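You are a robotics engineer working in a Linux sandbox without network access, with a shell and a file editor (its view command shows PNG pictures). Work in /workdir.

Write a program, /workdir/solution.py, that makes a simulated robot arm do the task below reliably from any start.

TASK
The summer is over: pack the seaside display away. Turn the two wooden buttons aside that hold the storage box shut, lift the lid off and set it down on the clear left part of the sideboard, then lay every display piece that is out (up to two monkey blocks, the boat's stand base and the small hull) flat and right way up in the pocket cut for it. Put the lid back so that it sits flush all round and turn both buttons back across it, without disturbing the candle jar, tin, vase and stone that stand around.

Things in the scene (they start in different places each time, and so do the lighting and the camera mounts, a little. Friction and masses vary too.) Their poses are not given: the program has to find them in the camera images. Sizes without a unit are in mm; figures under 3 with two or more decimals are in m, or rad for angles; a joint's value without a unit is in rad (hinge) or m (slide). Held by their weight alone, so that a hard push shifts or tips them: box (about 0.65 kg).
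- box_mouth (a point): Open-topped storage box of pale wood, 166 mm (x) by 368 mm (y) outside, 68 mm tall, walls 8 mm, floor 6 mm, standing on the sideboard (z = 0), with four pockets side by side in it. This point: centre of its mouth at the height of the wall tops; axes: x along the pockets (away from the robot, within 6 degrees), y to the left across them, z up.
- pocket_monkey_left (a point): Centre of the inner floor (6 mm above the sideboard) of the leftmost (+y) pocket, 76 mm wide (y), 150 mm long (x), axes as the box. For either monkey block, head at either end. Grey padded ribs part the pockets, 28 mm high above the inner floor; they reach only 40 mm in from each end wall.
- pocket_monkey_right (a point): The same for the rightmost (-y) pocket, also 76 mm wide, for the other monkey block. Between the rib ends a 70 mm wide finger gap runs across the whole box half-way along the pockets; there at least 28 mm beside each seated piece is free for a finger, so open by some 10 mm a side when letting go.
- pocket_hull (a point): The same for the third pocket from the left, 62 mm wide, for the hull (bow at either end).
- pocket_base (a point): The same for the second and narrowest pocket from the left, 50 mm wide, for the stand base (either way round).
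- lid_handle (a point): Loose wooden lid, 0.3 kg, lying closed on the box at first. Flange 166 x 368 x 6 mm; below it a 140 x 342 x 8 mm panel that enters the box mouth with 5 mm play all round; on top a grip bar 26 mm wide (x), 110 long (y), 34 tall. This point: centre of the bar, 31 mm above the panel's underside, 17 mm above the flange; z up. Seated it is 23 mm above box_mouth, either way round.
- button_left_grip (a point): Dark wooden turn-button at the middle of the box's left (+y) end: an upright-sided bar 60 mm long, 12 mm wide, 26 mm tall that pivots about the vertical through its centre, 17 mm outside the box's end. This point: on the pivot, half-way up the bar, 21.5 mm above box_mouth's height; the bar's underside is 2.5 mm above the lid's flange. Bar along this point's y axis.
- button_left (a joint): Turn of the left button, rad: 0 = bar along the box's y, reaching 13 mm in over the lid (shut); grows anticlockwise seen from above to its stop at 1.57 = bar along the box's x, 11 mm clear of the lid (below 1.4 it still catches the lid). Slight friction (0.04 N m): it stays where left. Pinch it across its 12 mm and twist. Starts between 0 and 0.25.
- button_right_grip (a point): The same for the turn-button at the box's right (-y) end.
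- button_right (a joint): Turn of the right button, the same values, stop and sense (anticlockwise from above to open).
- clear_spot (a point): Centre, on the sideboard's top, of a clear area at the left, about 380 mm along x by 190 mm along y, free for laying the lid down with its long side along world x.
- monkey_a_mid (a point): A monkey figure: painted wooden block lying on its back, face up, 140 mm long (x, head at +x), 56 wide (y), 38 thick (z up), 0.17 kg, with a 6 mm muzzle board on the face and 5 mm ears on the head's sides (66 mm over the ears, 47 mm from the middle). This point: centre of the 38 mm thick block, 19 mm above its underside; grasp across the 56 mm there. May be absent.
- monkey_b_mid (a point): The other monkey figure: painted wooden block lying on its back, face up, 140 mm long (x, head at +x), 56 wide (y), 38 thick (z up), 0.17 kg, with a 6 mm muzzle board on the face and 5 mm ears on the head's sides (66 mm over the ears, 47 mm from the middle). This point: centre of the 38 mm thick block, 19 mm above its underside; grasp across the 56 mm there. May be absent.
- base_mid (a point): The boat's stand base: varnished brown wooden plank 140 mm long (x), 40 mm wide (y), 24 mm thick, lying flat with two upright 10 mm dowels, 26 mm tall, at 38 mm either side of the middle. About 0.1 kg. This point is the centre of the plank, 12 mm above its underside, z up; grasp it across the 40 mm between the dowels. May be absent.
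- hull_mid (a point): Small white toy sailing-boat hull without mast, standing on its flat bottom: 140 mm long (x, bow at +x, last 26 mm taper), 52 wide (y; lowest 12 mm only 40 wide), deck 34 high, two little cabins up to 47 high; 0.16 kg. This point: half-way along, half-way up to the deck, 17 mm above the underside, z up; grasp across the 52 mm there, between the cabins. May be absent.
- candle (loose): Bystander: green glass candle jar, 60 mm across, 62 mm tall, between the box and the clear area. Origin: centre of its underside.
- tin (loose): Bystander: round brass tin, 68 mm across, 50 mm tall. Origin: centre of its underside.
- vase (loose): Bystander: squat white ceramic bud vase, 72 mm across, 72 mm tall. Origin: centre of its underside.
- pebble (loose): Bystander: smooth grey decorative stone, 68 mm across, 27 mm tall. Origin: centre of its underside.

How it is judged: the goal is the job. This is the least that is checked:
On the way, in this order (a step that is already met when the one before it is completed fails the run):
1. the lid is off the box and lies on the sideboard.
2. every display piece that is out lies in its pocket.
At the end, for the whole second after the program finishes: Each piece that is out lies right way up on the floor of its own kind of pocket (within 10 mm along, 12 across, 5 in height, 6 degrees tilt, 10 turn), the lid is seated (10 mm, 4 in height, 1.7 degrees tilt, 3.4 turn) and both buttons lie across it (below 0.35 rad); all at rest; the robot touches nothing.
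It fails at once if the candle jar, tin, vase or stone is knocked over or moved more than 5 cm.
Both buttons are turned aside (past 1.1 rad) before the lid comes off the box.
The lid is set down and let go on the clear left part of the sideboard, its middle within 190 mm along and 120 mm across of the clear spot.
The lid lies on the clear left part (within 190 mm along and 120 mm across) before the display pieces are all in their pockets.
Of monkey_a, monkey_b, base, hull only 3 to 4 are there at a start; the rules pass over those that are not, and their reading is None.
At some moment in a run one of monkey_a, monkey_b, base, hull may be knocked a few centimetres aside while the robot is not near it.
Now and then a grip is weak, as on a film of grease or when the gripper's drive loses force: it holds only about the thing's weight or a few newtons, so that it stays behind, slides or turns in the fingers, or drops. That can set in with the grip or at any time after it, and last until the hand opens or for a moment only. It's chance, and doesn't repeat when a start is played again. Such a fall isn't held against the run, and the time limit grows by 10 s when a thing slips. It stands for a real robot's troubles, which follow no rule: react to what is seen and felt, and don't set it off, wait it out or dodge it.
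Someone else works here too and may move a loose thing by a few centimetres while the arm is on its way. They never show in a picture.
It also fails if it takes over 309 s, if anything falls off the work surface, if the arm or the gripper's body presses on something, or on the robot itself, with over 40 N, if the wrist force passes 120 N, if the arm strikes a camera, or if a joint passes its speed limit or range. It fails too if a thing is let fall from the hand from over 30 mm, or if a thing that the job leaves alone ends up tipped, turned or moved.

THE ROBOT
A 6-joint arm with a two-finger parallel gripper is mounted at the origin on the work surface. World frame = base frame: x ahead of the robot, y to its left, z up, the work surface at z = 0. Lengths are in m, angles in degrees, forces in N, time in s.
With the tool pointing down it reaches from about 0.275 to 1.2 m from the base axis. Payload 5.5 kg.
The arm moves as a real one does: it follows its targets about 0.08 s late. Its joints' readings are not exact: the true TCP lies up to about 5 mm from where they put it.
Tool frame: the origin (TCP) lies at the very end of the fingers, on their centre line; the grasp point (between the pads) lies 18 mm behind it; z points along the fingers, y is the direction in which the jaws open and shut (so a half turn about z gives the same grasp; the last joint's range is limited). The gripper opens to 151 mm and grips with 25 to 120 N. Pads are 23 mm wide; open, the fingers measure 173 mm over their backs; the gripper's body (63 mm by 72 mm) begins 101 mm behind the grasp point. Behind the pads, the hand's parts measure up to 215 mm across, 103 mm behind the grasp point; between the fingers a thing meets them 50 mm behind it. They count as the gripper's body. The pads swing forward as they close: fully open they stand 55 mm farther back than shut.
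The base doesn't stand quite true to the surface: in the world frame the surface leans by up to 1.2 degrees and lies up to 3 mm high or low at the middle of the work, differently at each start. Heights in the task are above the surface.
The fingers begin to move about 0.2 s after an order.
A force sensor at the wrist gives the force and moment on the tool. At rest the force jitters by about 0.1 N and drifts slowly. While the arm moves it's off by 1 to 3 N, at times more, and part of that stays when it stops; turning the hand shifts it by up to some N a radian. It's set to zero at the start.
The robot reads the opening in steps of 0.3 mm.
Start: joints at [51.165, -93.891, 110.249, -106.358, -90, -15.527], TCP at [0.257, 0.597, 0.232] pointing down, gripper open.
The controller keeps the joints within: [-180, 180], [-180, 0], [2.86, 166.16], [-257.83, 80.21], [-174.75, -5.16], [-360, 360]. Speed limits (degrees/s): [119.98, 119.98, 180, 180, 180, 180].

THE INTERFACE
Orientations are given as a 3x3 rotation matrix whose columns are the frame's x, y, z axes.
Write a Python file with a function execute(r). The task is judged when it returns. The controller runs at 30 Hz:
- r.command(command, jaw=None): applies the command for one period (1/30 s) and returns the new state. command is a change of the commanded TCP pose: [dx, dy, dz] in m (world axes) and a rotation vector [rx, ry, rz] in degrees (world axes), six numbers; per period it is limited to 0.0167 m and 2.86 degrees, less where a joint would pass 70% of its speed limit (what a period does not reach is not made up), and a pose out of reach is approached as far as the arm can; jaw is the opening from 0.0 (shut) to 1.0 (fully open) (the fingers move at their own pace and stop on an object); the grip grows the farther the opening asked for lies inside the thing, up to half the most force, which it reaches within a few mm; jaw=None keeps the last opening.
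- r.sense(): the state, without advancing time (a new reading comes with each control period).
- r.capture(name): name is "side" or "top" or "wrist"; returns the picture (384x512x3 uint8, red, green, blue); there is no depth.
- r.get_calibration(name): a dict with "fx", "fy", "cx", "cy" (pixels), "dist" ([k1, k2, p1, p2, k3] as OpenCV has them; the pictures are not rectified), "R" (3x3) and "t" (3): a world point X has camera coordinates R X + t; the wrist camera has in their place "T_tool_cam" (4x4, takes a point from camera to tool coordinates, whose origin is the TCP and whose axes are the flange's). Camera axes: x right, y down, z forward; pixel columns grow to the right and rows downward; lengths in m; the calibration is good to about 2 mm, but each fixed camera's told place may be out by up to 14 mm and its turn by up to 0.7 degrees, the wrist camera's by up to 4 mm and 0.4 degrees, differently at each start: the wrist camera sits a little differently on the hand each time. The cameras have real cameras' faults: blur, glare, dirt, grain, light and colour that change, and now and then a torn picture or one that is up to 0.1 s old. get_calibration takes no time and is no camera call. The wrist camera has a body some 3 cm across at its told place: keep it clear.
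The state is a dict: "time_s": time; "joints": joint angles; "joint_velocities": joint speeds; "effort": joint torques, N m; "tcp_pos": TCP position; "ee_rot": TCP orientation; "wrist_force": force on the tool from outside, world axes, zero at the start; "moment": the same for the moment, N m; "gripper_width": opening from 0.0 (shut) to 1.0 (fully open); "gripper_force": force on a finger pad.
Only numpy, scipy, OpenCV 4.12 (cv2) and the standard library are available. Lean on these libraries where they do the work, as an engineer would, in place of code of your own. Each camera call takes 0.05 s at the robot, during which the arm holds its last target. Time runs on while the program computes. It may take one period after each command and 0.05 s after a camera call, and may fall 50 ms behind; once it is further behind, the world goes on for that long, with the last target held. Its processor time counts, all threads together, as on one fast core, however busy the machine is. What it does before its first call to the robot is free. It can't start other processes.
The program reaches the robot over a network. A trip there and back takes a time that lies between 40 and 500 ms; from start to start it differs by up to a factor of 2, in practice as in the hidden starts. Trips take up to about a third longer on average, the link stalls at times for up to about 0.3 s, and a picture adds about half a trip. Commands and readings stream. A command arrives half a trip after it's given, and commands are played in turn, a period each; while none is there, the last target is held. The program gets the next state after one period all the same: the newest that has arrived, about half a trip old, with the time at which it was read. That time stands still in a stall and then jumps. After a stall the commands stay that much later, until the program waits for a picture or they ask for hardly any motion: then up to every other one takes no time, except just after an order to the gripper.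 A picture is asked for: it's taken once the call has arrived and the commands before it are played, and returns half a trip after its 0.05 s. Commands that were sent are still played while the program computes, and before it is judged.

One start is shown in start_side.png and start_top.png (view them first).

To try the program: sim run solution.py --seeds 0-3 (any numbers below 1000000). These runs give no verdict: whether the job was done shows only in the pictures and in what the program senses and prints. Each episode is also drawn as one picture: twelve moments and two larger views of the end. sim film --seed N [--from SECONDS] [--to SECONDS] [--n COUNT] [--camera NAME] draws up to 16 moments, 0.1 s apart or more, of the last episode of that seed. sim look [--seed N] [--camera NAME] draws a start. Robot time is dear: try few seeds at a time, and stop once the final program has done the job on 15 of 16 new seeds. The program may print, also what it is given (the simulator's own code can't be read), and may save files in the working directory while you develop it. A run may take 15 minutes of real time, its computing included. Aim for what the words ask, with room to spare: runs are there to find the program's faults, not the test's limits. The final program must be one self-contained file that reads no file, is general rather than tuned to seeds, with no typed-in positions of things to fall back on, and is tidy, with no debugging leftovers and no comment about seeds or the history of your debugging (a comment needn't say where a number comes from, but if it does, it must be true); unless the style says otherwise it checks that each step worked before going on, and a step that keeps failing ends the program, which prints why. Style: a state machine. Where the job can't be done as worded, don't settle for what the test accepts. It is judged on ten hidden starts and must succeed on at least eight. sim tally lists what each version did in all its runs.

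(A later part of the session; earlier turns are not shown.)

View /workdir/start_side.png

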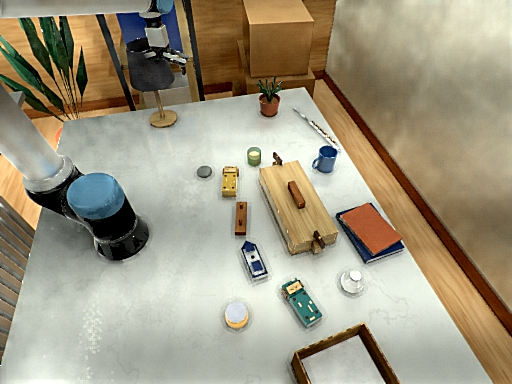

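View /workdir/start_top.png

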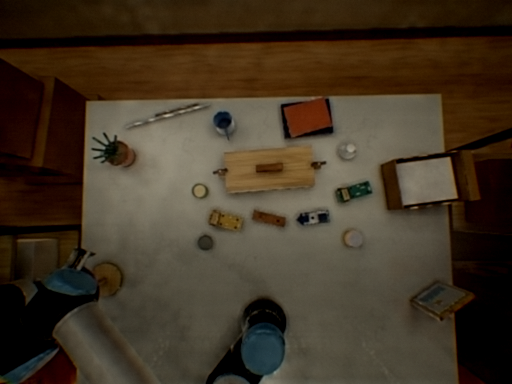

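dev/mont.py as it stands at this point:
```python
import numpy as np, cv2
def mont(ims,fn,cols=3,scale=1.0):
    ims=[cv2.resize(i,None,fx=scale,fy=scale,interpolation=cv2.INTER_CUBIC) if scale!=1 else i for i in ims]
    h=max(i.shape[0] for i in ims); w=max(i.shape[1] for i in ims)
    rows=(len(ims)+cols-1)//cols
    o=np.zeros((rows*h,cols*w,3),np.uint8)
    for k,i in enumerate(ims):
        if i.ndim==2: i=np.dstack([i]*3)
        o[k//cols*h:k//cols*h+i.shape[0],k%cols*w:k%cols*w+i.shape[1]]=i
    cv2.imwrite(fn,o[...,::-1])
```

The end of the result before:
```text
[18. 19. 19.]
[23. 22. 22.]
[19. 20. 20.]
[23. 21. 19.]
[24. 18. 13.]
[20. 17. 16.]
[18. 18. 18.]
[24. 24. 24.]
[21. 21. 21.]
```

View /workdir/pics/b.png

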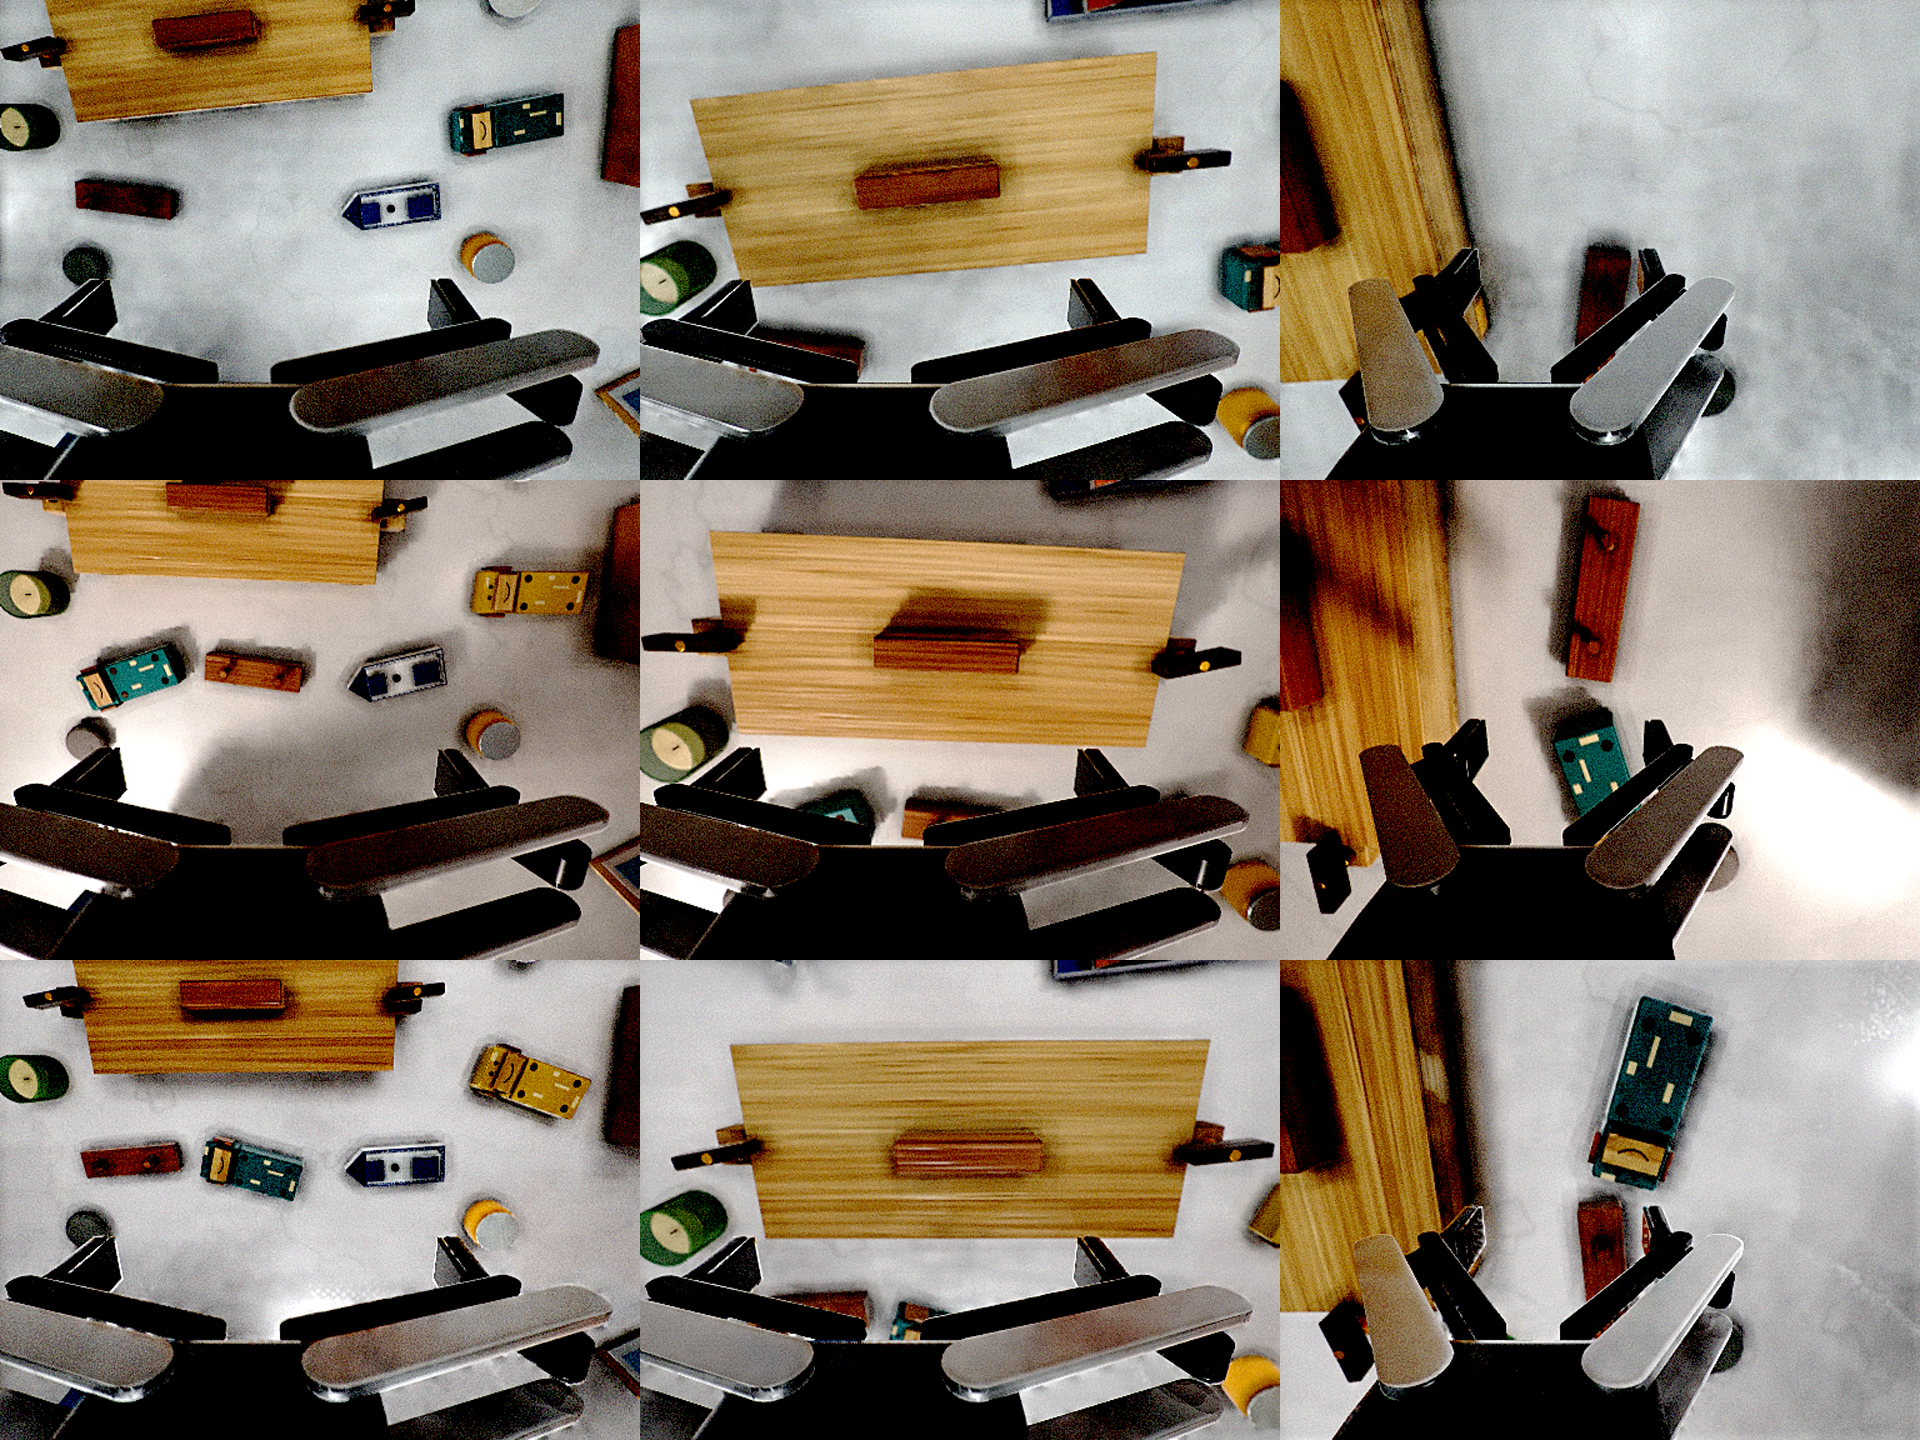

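```bash
cd /workdir/dev; cat > core0.py <<'E'
import numpy as np, cv2
from scipy.spatial.transform import Rotation
from scipy.optimize import least_squares
MM=1e-3
def pose(x=0,y=0,z=0,yaw=0):
    T=np.eye(4); c,s=np.cos(yaw),np.sin(yaw); T[:2,:2]=[[c,-s],[s,c]]; T[:3,3]=x,y,z; return T
def twist(v):
    T=np.eye(4); T[:3,:3]=cv2.Rodrigues(np.asarray(v[3:6],float))[0]; T[:3,3]=v[:3]; return T
def apply(T,P): return P@T[:3,:3].T+T[:3,3]
inv=np.linalg.inv
class Model:
    def __init__(s): s.P=np.zeros((0,3)); s.T=np.zeros((0,3)); s.w=np.zeros(0); s.sign=np.zeros(0); s.solids=[]
    def line(s,a,b,w=1,sign=0,step=4):
        a,b=np.array(a,float),np.array(b,float); L=np.linalg.norm(b-a); n=max(1,int(round(L/step)))
        u=(np.arange(n)+.5)/n
        s.P=np.vstack([s.P,(a+np.outer(u,b-a))*MM]); s.T=np.vstack([s.T,np.tile((b-a)/L,(n,1))]); s.w=np.r_[s.w,[w]*n]; s.sign=np.r_[s.sign,[sign]*n]
    def loop(s,xy,z,w=1,sign=0,step=4):
        for a,b in zip(xy,np.roll(xy,-1,0)): s.line([*a,z],[*b,z],w,sign,step)
    def rect(s,x0,x1,y0,y1,z,w=1,sign=0,step=4): s.loop([(x0,y0),(x1,y0),(x1,y1),(x0,y1)],z,w,sign,step)
    def disc(s,x,y,r,z,w=1,sign=0,n=8):
        a=np.arange(n)*2*np.pi/n; r=r/np.cos(np.pi/n); s.loop(np.c_[x+r*np.cos(a),y+r*np.sin(a)],z,w,sign,99)
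    def solid(s,x0,x1,y0,y1,z0,z1): s.solids.append(np.array([[x0,y0,z0],[x1,y1,z1]])*MM)
    def block(s,x0,x1,y0,y1,z0,z1,top=1,bottom=.5,step=4):
        s.solid(x0,x1,y0,y1,z0,z1)
        if top: s.rect(x0,x1,y0,y1,z1,top,0,step)
        if bottom: s.rect(x0,x1,y0,y1,z0,bottom,0,step)
    def hides(s,eye,P):
        d=P-eye; d[np.abs(d)<1e-9]=1e-9; hid=np.zeros(len(P),bool)
        for lo,hi in s.solids:
            a,b=(lo+3e-4-eye)/d,(hi-3e-4-eye)/d
            t0,t1=np.minimum(a,b).max(1),np.maximum(a,b).min(1)
            hid|=(t0<t1)&(t0<1)&(t1>0)
        return hid
class View:
    def __init__(s,im,cal,state):
        s.K=np.array([[cal['fx'],0,cal['cx']],[0,cal['fy'],cal['cy']],[0,0,1]])
        f=cv2.undistort(im.astype(np.float32),s.K,np.array(cal['dist']))
        s.tool=np.eye(4); s.tool[:3,:3]=state['ee_rot']; s.tool[:3,3]=state['tcp_pos']; s.mount=np.array(cal['T_tool_cam']); s.width=state['gripper_width']*.151
        f=np.clip(f/np.percentile(f[:200].max(2),75),0,1.6); s.rgb=(f+.02)**.6
        r,g,b=cv2.split(cv2.GaussianBlur(s.rgb,(0,0),.7))
        s.feat=cv2.merge([(r+g+b)/3,(r-g)*1.0,((r+g)/2-b)*1.0])
        s.free=np.ones(im.shape[:2],np.uint8); s.free[:3]=0;s.free[:,:3]=0;s.free[:,-3:]=0; s.free[195 if s.width<.1 else 222:]=0
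    def cam(s): return s.tool@s.mount
    def project(s,P,C=None):
        X=apply(inv(s.cam() if C is None else C),P); return X[:,:2]/X[:,2:]*[s.K[0,0],s.K[1,1]]+s.K[:2,2]
def match(v,m,T,sigma,C=None):
    C=v.cam() if C is None else C
    P=apply(T,m.P); uv=v.project(P,C); t=v.project(apply(T,m.P+m.T*MM),C)-uv
    t/=np.linalg.norm(t,axis=1,keepdims=True)+1e-9; n=np.c_[-t[:,1],t[:,0]]
    ij=np.clip(np.round(uv).astype(int),0,[511,383])
    ok=(v.free[ij[:,1],ij[:,0]]>0)&~m.hides(apply(inv(T),C[:3,3][None])[0],m.P)
    i=np.flatnonzero(ok); uv,n,t=uv[i],n[i],t[i]
    if len(i)==0: return i,uv,n,np.zeros(0),np.zeros(0)
    R=np.ceil(2.5*sigma+1); d=np.arange(-R-1,R+1.01,.5)
    g=uv[:,None]+d[None,:,None]*n[:,None]
    prof=sum(cv2.remap(v.feat,(g+k*t[:,None]).astype(np.float32),None,cv2.INTER_LINEAR,borderMode=cv2.BORDER_REPLICATE) for k in(-1,0,1))/3
    gr=(prof[:,2:]-prof[:,:-2]); d=d[1:-1]; mag=np.linalg.norm(gr,axis=2)
    mag=mag*(gr[...,0]*m.sign[i,None]>=0)
    a,b,c=mag[:,:-2],mag[:,1:-1],mag[:,2:]
    peak=(b>a)&(b>=c); off=d[1:-1]+.25*(a-c)/np.minimum(a-2*b+c,-1e-9)*peak
    st=peak*b**2/(b**2+.04**2)*np.exp(-off**2/2/sigma**2)
    k=st.argmax(1); r=np.arange(len(i))
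    return i,uv+n*off[r,k,None],n,st[r,k],off[r,k]
def draw(v,items,scale=2):
    im=cv2.resize((np.clip(v.rgb/1.25,0,1)*255).astype(np.uint8),None,fx=scale,fy=scale,interpolation=cv2.INTER_CUBIC)
    for m,T in items:
        i,q,n,w,off=match(v,m,T,1.); uv=v.project(apply(T,m.P[i]))
        for p,ww in zip(uv,w): cv2.circle(im,tuple(np.round(((p+.5)*scale-.5)*8).astype(int)),8,(0,255,0) if ww>.4 else (255,0,0),-1,cv2.LINE_AA,3)
    return im
E
cat > t1.py <<'E'
from core0 import *; from mont import *; import pickle,glob,sys
np.set_printoptions(precision=2,suppress=True,linewidth=200)
lid=Model(); lid.block(-83,83,-184,184,8,14,1,0); lid.block(-13,13,-55,55,14,48,1,0,3)
for y in (-201,201): lid.disc(0,y,4.5,43,2,-1)
def run(f,idx,seedpts):
    c,s,l=pickle.load(open(f,'rb'))
    V=[View(s[i][1],c['wrist'],s[i][2]) for i in idx]
    v=V[0]; C=v.cam()
    # initial pose from wood blob
    H=[]
    g=np.mgrid[.45:.85:.002,-.3:.3:.002]; P=np.c_[g[0].ravel(),g[1].ravel(),np.full(g[0].size,.074)]
    o=cv2.remap(v.feat,v.project(P).reshape(*g[0].shape,2).astype(np.float32),None,1)
    m=cv2.morphologyEx((o[...,2]>.13).astype(np.uint8),cv2.MORPH_OPEN,np.ones((25,25)))
    cn=max(cv2.findContours(m,0,1)[0],key=cv2.contourArea); (cy,cx),(a,b),ang=cv2.minAreaRect(cn); ang=(ang+45)%90-45
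    T0=pose(.45+cx*.002,-.3+cy*.002,.06,-np.radians(ang)); M0=v.mount.copy()
    x=np.zeros(14); sig=np.r_[[.02]*3,.02,.02,.1,[.003]*3,[.005]*3,.004,.004]
    def cams(x):
        out=[]
        for v in V:
            t=v.tool.copy(); t[:3,:3]=twist([0,0,0,x[12],x[13],0])[:3,:3]@t[:3,:3]; out.append(t@M0@twist(x[6:12]))
        return out
    for sg in (8,8,5,4,3,2,1.5,1,1,1):
        T=T0@twist(x[:6]); ms=[match(v,lid,T,sg,C) for v,C in zip(V,cams(x))]
        def res(x):
            T=T0@twist(x[:6])
            return np.concatenate([((v.project(apply(T,lid.P[i]),C)-q)*n).sum(1)*np.sqrt(w*lid.w[i]) for v,C,(i,q,n,w,_) in zip(V,cams(x),ms)]+[x/sig])
        x=least_squares(res,x,x_scale=sig,method='lm').x
    T=T0@twist(x[:6]); print(f,T[:3,3]*1e3,Rotation.from_matrix(T[:3,:3]).as_rotvec(degrees=True),'cam',x[6:9]*1e3,np.degrees(x[9:]))
    for v,C in zip(V,cams(x)):
        v.mount=inv(v.tool)@C
    for v,(i,q,n,w,off) in zip(V,ms):
        # per view refit
        y=np.zeros(6)
        y=least_squares(lambda y:np.r_[((v.project(apply(T@twist(y),lid.P[i]))-q)*n).sum(1)*np.sqrt(w),y/.01],y).x
        print('  ',len(i),'%.2f rms %.2f'%(w.mean(),np.sqrt((w*off**2).sum()/w.sum())),y[:3]*1e3,np.degrees(y[3:]))
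    return V,T,M0@twist(x[6:12])
if __name__=='__main__':
    V,T,M=run('../data/p1.pkl',[3,4,5,12,13,14,15],0)
    mont([draw(V[k],[(lid,T)]) for k in (1,3,4,6)],'../pics/a.png',2)
    for f in glob.glob('../data/p2_*'): run(f,[5,4,8],0)
E
time python3 t1.py
```

View /workdir/pics/a.png

```text
../data/p1.pkl [649.05 -41.79  58.96] [ 0.63  0.3  -5.8 ] cam [-2.   -1.14 -0.42] [ 0.17  0.17  0.58  0.1  -0.13]
   376 0.67 rms 0.30 [ 0.   -0.02 -0.28] [-0.06 -0.05  0.01]
   373 0.63 rms 0.32 [ 0.03  0.14 -0.14] [-0.03 -0.04  0.01]
   277 0.60 rms 0.35 [-0.08  0.13  0.06] [-0.04  0.13 -0.  ]
   13 0.31 rms 1.07 [ 0.12  1.75 -1.71] [-0.01  0.06 -0.09]
   192 0.70 rms 0.34 [-0.08 -0.19 -0.11] [-0.3   0.02 -0.04]
   132 0.70 rms 0.39 [-0.01 -0.47  0.79] [-0.26 -0.07  0.01]
   189 0.68 rms 0.36 [0.05 0.22 0.03] [-0.15  0.15 -0.1 ]
../data/p2_2498.pkl [647.84  -0.23  53.03] [-0.38  1.1   5.2 ] cam [ 1.64 -1.05 -0.54] [ 0.16  0.13  0.25 -0.12 -0.22]
   342 0.84 rms 0.38 [-0.05 -0.03 -0.04] [0.   0.13 0.02]
   252 0.81 rms 0.43 [ 0.36  0.28 -1.65] [ 0.36 -0.25 -0.01]
   359 0.86 rms 0.34 [-0.   -0.02  0.01] [ 0.01  0.01 -0.01]
Traceback (most recent call last):
  File "/workdir/dev/t1.py", line 40, in <module>
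    for f in glob.glob('../data/p2_*'): run(f,[5,4,8],0)
                                        ~~~^^^^^^^^^^^^^
  File "/workdir/dev/t1.py", line 14, in run
    cn=max(cv2.findContours(m,0,1)[0],key=cv2.contourArea); (cy,cx),(a,b),ang=cv2.minAreaRect(cn); ang=(ang+45)%90-45
ValueError: max() iterable argument is empty

real	0m4.764s
user	0m5.221s
sys	0m0.739s
```

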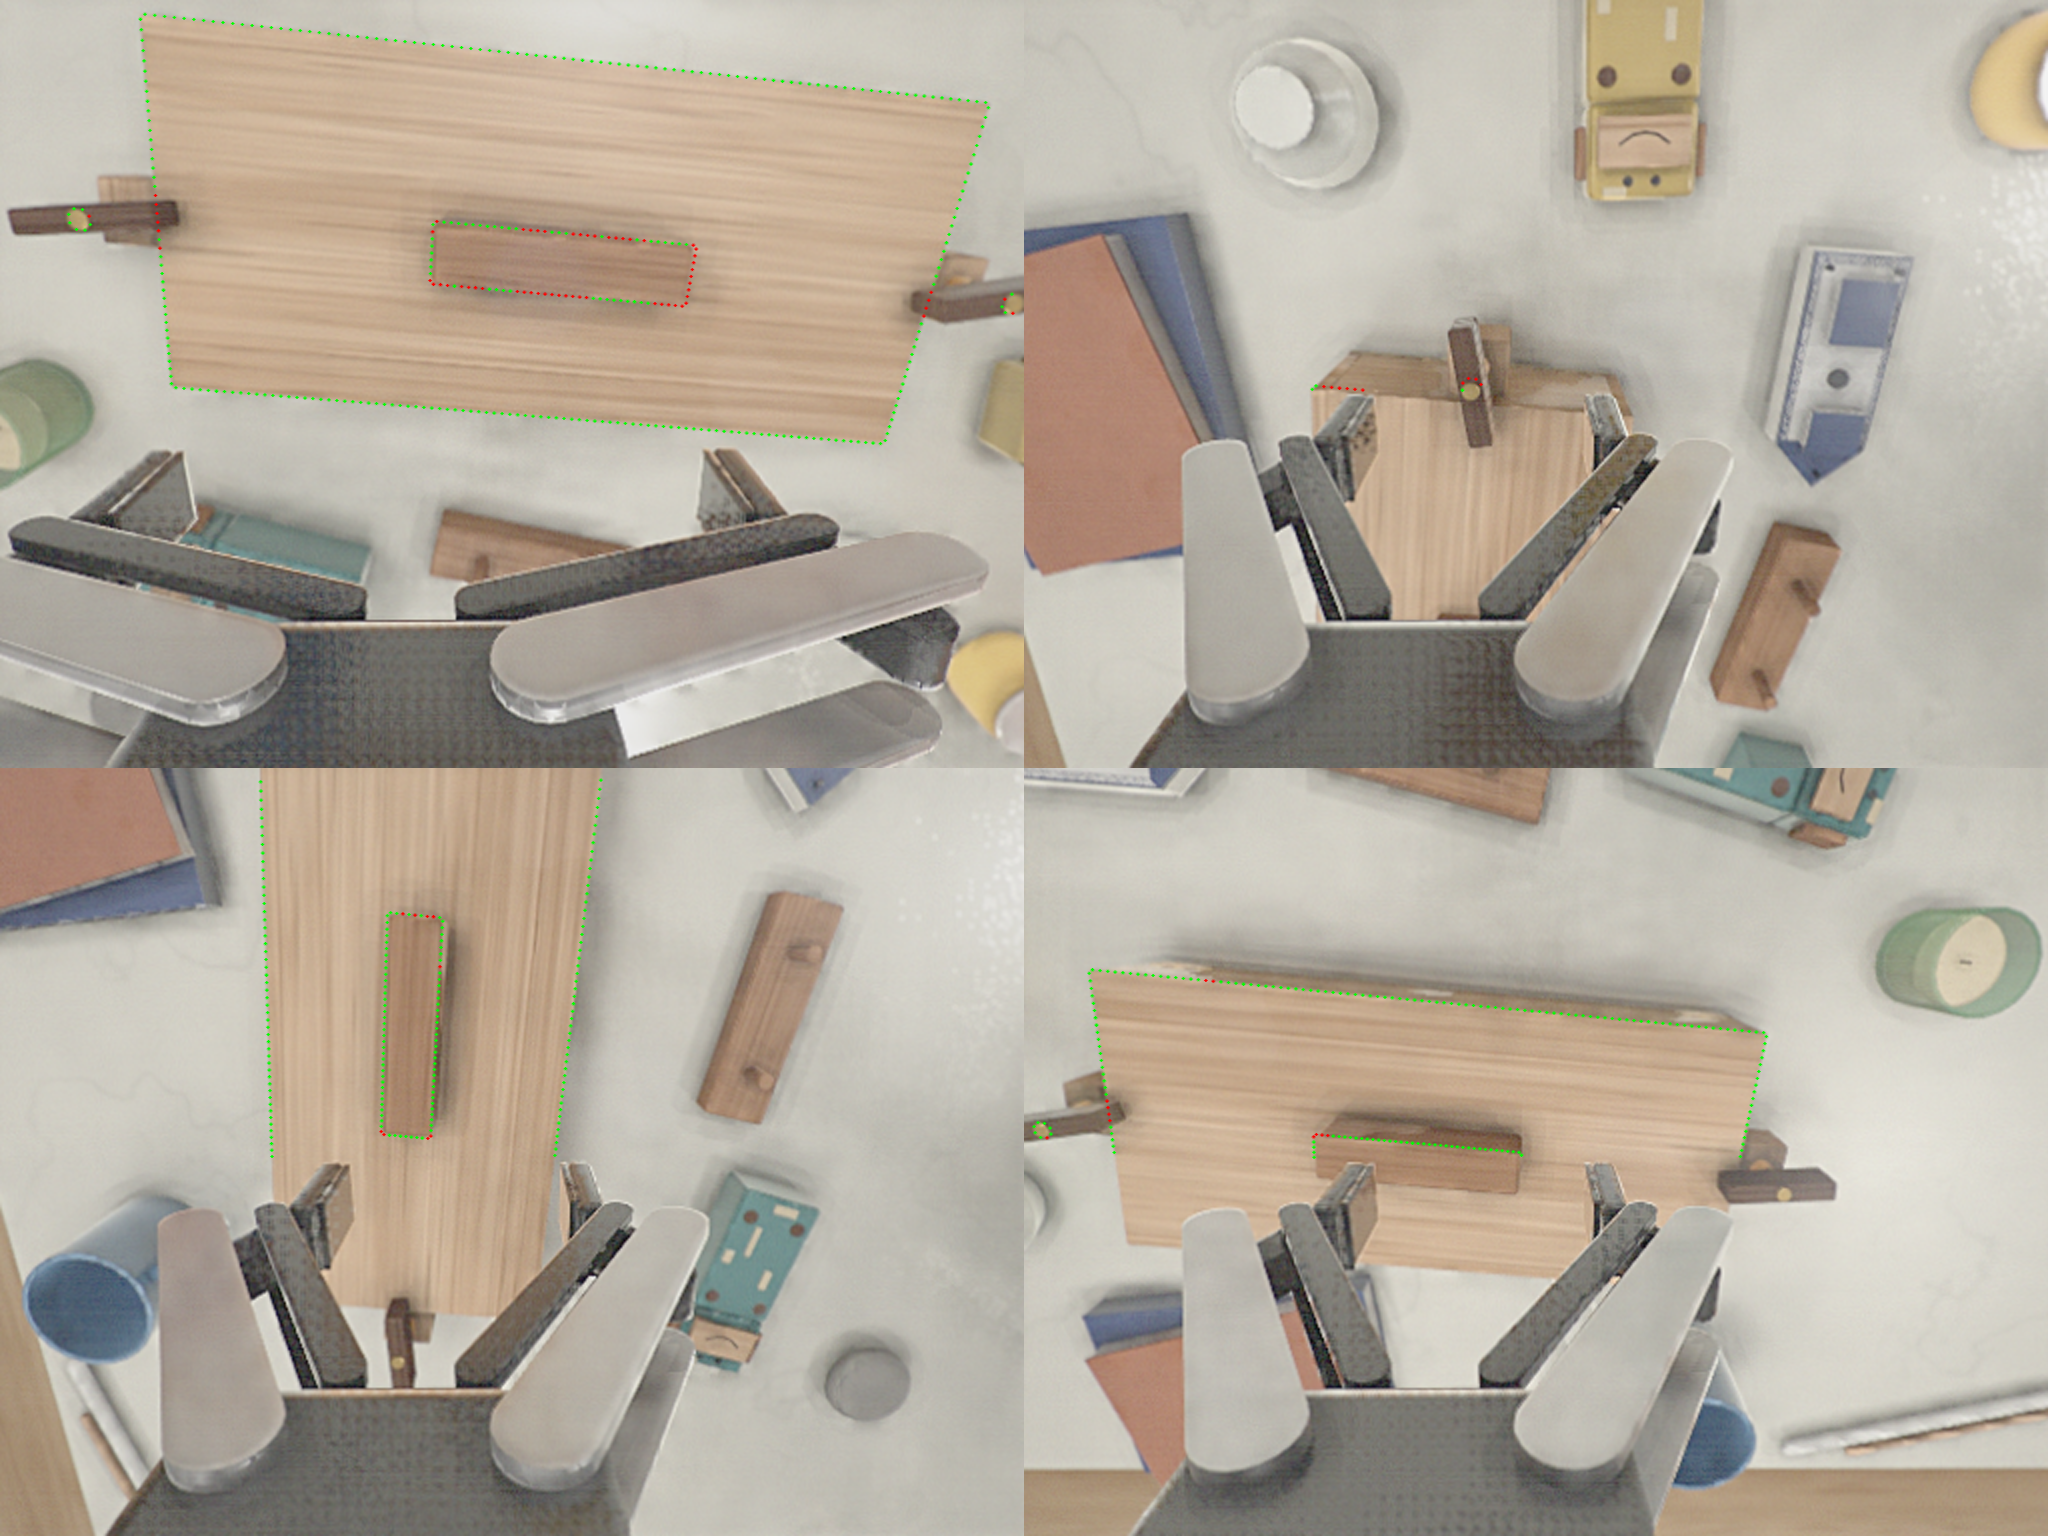

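```bash
cd /workdir; cat > dev/p3.py <<'E'
import numpy as np, cv2, pickle, time
from scipy.spatial.transform import Rotation as Rot
np.set_printoptions(precision=3,suppress=True,linewidth=200)
def down(yaw):
    c,s=np.cos(np.radians(yaw)),np.sin(np.radians(yaw))
    return np.array([[c,s,0],[s,-c,0],[0,0,-1.]])
W=Rot.from_rotvec([.63,.3,-5.8],degrees=True).as_matrix(); O=np.array([.64905,-.04179,.05896])-W[:,2]*.06
class A:
    def __init__(s,r):
        s.r=r; s.s=r.sense(); s.p=s.s['tcp_pos'].copy(); s.R=s.s['ee_rot'].copy(); s.log=[]; s.shots=[]
    def cmd(s,c,jaw=None):
        s.s=s.r.command(c,jaw); s.log.append(dict(s.s,cmdp=s.p.copy(),jaw=jaw))
    def move(s,p,yaw,v=.25,w=60,jaw=None,stop=None):
        p=O+W@np.array(p,float); d=p-s.p; dy=Rot.from_matrix(W@down(yaw)@s.R.T).as_rotvec(degrees=True)
        T=max(np.linalg.norm(d)/v*1.5,np.linalg.norm(dy)/w*1.3,.4); n=int(T*30)+1
        u=np.linspace(0,1,n+1); u=u*u*(3-2*u) if not stop else u
        f0=s.s['wrist_force']
        for k in np.diff(u):
            s.p=s.p+d*k; s.R=Rot.from_rotvec(dy*k,degrees=True).as_matrix()@s.R
            s.cmd([*(d*k),*(dy*k)],None if jaw is None else jaw/151)
            if stop and s.s['wrist_force'][2]-f0[2]>stop: print('touch',W.T@(s.s['tcp_pos']-O),W.T@(s.p-O)); break
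    def wait(s,t,jaw=None):
        for i in range(int(t*30)): s.cmd([0]*6,None if jaw is None else jaw/151)
    def shot(s,name='wrist'):
        s.wait(.3); im=s.r.capture(name); s.s=s.r.sense(); s.shots.append((name,im,s.s))
        print(len(s.shots)-1,name,'%.2f'%s.s['time_s'],s.s['tcp_pos']-s.p,s.s['wrist_force'],s.s['moment'],s.s['gripper_width']*151,s.s['gripper_force'])
def execute(r):
    a=A(r); cal={n:r.get_calibration(n) for n in ('side','top','wrist')}
    for y,y0 in ((.201,-90),(-.201,-90)):
        a.move([0,y,.15],y0+10,jaw=40); a.shot()
        a.move([0,y,.084],y0+10,v=.1); a.wait(1,0); a.shot()
        a.move([0,y,.084],y0+87); a.shot(); a.wait(.8,34); a.move([0,y,.15],y0+87); a.shot()
    a.move([0,0,.17],-90,jaw=56); a.shot()
    a.move([0,0,.08],-90,v=.1); a.wait(1,0); a.shot()
    a.move([0,0,.15],-90,v=.1); a.shot()
    a.move([-.17,.45,.15],5.8); a.shot()
    a.move([-.17,.45,.03],5.8,v=.12); a.wait(.4); a.move([-.17,.45,.012],5.8,v=.008,stop=6); a.shot()
    a.wait(.8,60); a.move([-.17,.45,.18],5.8); a.shot()
    a.move([-.03,0,.18],0,jaw=151); a.shot()
    a.move([0,.08,.13],0,jaw=80); a.shot()
    a.move([0,-.1,.13],0); a.shot()
    a.move([0,-.08,.16],-90); a.shot()
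    a.move([0.03,0,.18],-179,jaw=151); a.shot()
    a.shot('side'); a.shot('top')
    pickle.dump((cal,a.shots,a.log),open('data/p3.pkl','wb'))
E
sim run dev/p3.py --seeds 0; cd dev; python3 -c "
import pickle;from mont import *
c,s,l=pickle.load(open('../data/p3.pkl','rb'))
mont([x[1] for x in s[:14]],'../pics/a.png',4,.9);mont([x[1] for x in s[14:20]],'../pics/b.png',2,1.8)"
```

View /workdir/pics/a.png

View /workdir/pics/b.png

```text
seed 0: ran (48.1 s)
  peaks (forces smoothed over 0.04 s; joint_speed as a share of its limit): {'wrist_N': 23.18, 'joint_speed': 0.45}
  printed:
    0 wrist 4.07 [ 0. -0. -0.] [-0.023 -1.948  0.049] [-0.088  0.009 -0.014] 39.93889920424403 0.0
    1 wrist 6.50 [ 0.001 -0.     0.001] [-1.049 -2.335  7.633] [-0.227  0.487 -0.039] 7.780305039787799 61.549727940177945
    2 wrist 8.63 [ 0.    -0.     0.001] [-2.053 -2.932  9.199] [-0.793  1.165 -0.033] 7.780305039787799 61.89744949466899
    3 wrist 10.30 [0. 0. 0.] [ 0.954 -0.921  0.069] [-0.051 -0.029 -0.006] 33.973998673740056 0.0
    4 wrist 13.17 [-0. -0. -0.] [ 0.242 -1.886  0.17 ] [-0.08  -0.008 -0.019] 39.93889920424403 0.0
    5 wrist 15.60 [ 0.001 -0.     0.001] [-0.619 -0.814  8.155] [0.537 0.277 0.021] 7.780305039787799 61.311600430040016
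    6 wrist 17.73 [0.001 0.    0.001] [1.621 3.166 8.382] [ 1.746 -0.316 -0.053] 7.780305039787799 61.43891591587817
    7 wrist 19.40 [0. 0. 0.] [ 0.756 -0.92  -0.064] [-0.041 -0.022 -0.018] 33.973998673740056 0.0
    8 wrist 21.74 [0. 0. 0.] [-0.115 -2.075 -0.04 ] [-0.077  0.002 -0.019] 56.01819628647215 0.0
    9 wrist 24.61 [ 0. -0.  0.] [-0.582 -1.763  5.624] [ 0.04   0.332 -0.01 ] 23.600258620689658 61.35548114776611
    10 wrist 26.11 [-0.  0. -0.] [-0.056 -2.061 -2.834] [-0.081  0.005 -0.019] 23.600258620689658 60.27845621109009
    11 wrist 29.55 [-0. -0. -0.] [ 0.882 -0.683 -3.32 ] [-0.063 -0.034 -0.013] 22.82222811671088 65.66380977630615
    touch [-0.17   0.45   0.025] [-0.17   0.45   0.024]
    12 wrist 33.11 [0.001 0.    0.001] [-5.136 -3.586 22.416] [-1.559  2.266  0.001] 23.081571618037138 69.09315224736929
    13 wrist 35.32 [0. 0. 0.] [ 0.951 -0.564 -0.238] [-0.056 -0.032 -0.01 ] 59.90834880636606 0.0
    14 wrist 38.58 [-0. -0. -0.] [ 1.171 -0.88   0.164] [-0.049 -0.037 -0.012] 150.93791777188332 0.0
    15 wrist 39.62 [-0.  0. -0.] [ 1.106 -0.838  0.398] [-0.047 -0.026 -0.011] 79.87779840848806 0.0
    16 wrist 41.15 [-0. -0.  0.] [ 0.622 -0.456  0.344] [-0.035 -0.017 -0.008] 79.87779840848806 0.0
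    17 wrist 43.55 [ 0. -0.  0.] [-0.073 -1.949 -0.007] [-0.079  0.007 -0.019] 79.87779840848806 0.0
    18 wrist 45.91 [0. 0. 0.] [-1.261 -1.275  0.176] [-0.058  0.056 -0.006] 150.93791777188332 0.0
    19 side 46.34 [-0.  0. -0.] [-1.693 -0.963  0.075] [-0.059  0.054 -0.012] 150.93791777188332 0.0
    20 top 46.77 [-0.  0. -0.] [-1.559 -1.022  0.098] [-0.061  0.059 -0.007] 150.93791777188332 0.0
seed 0 drawn, picture: /workdir/pics/film_7_0.png
1 run
```

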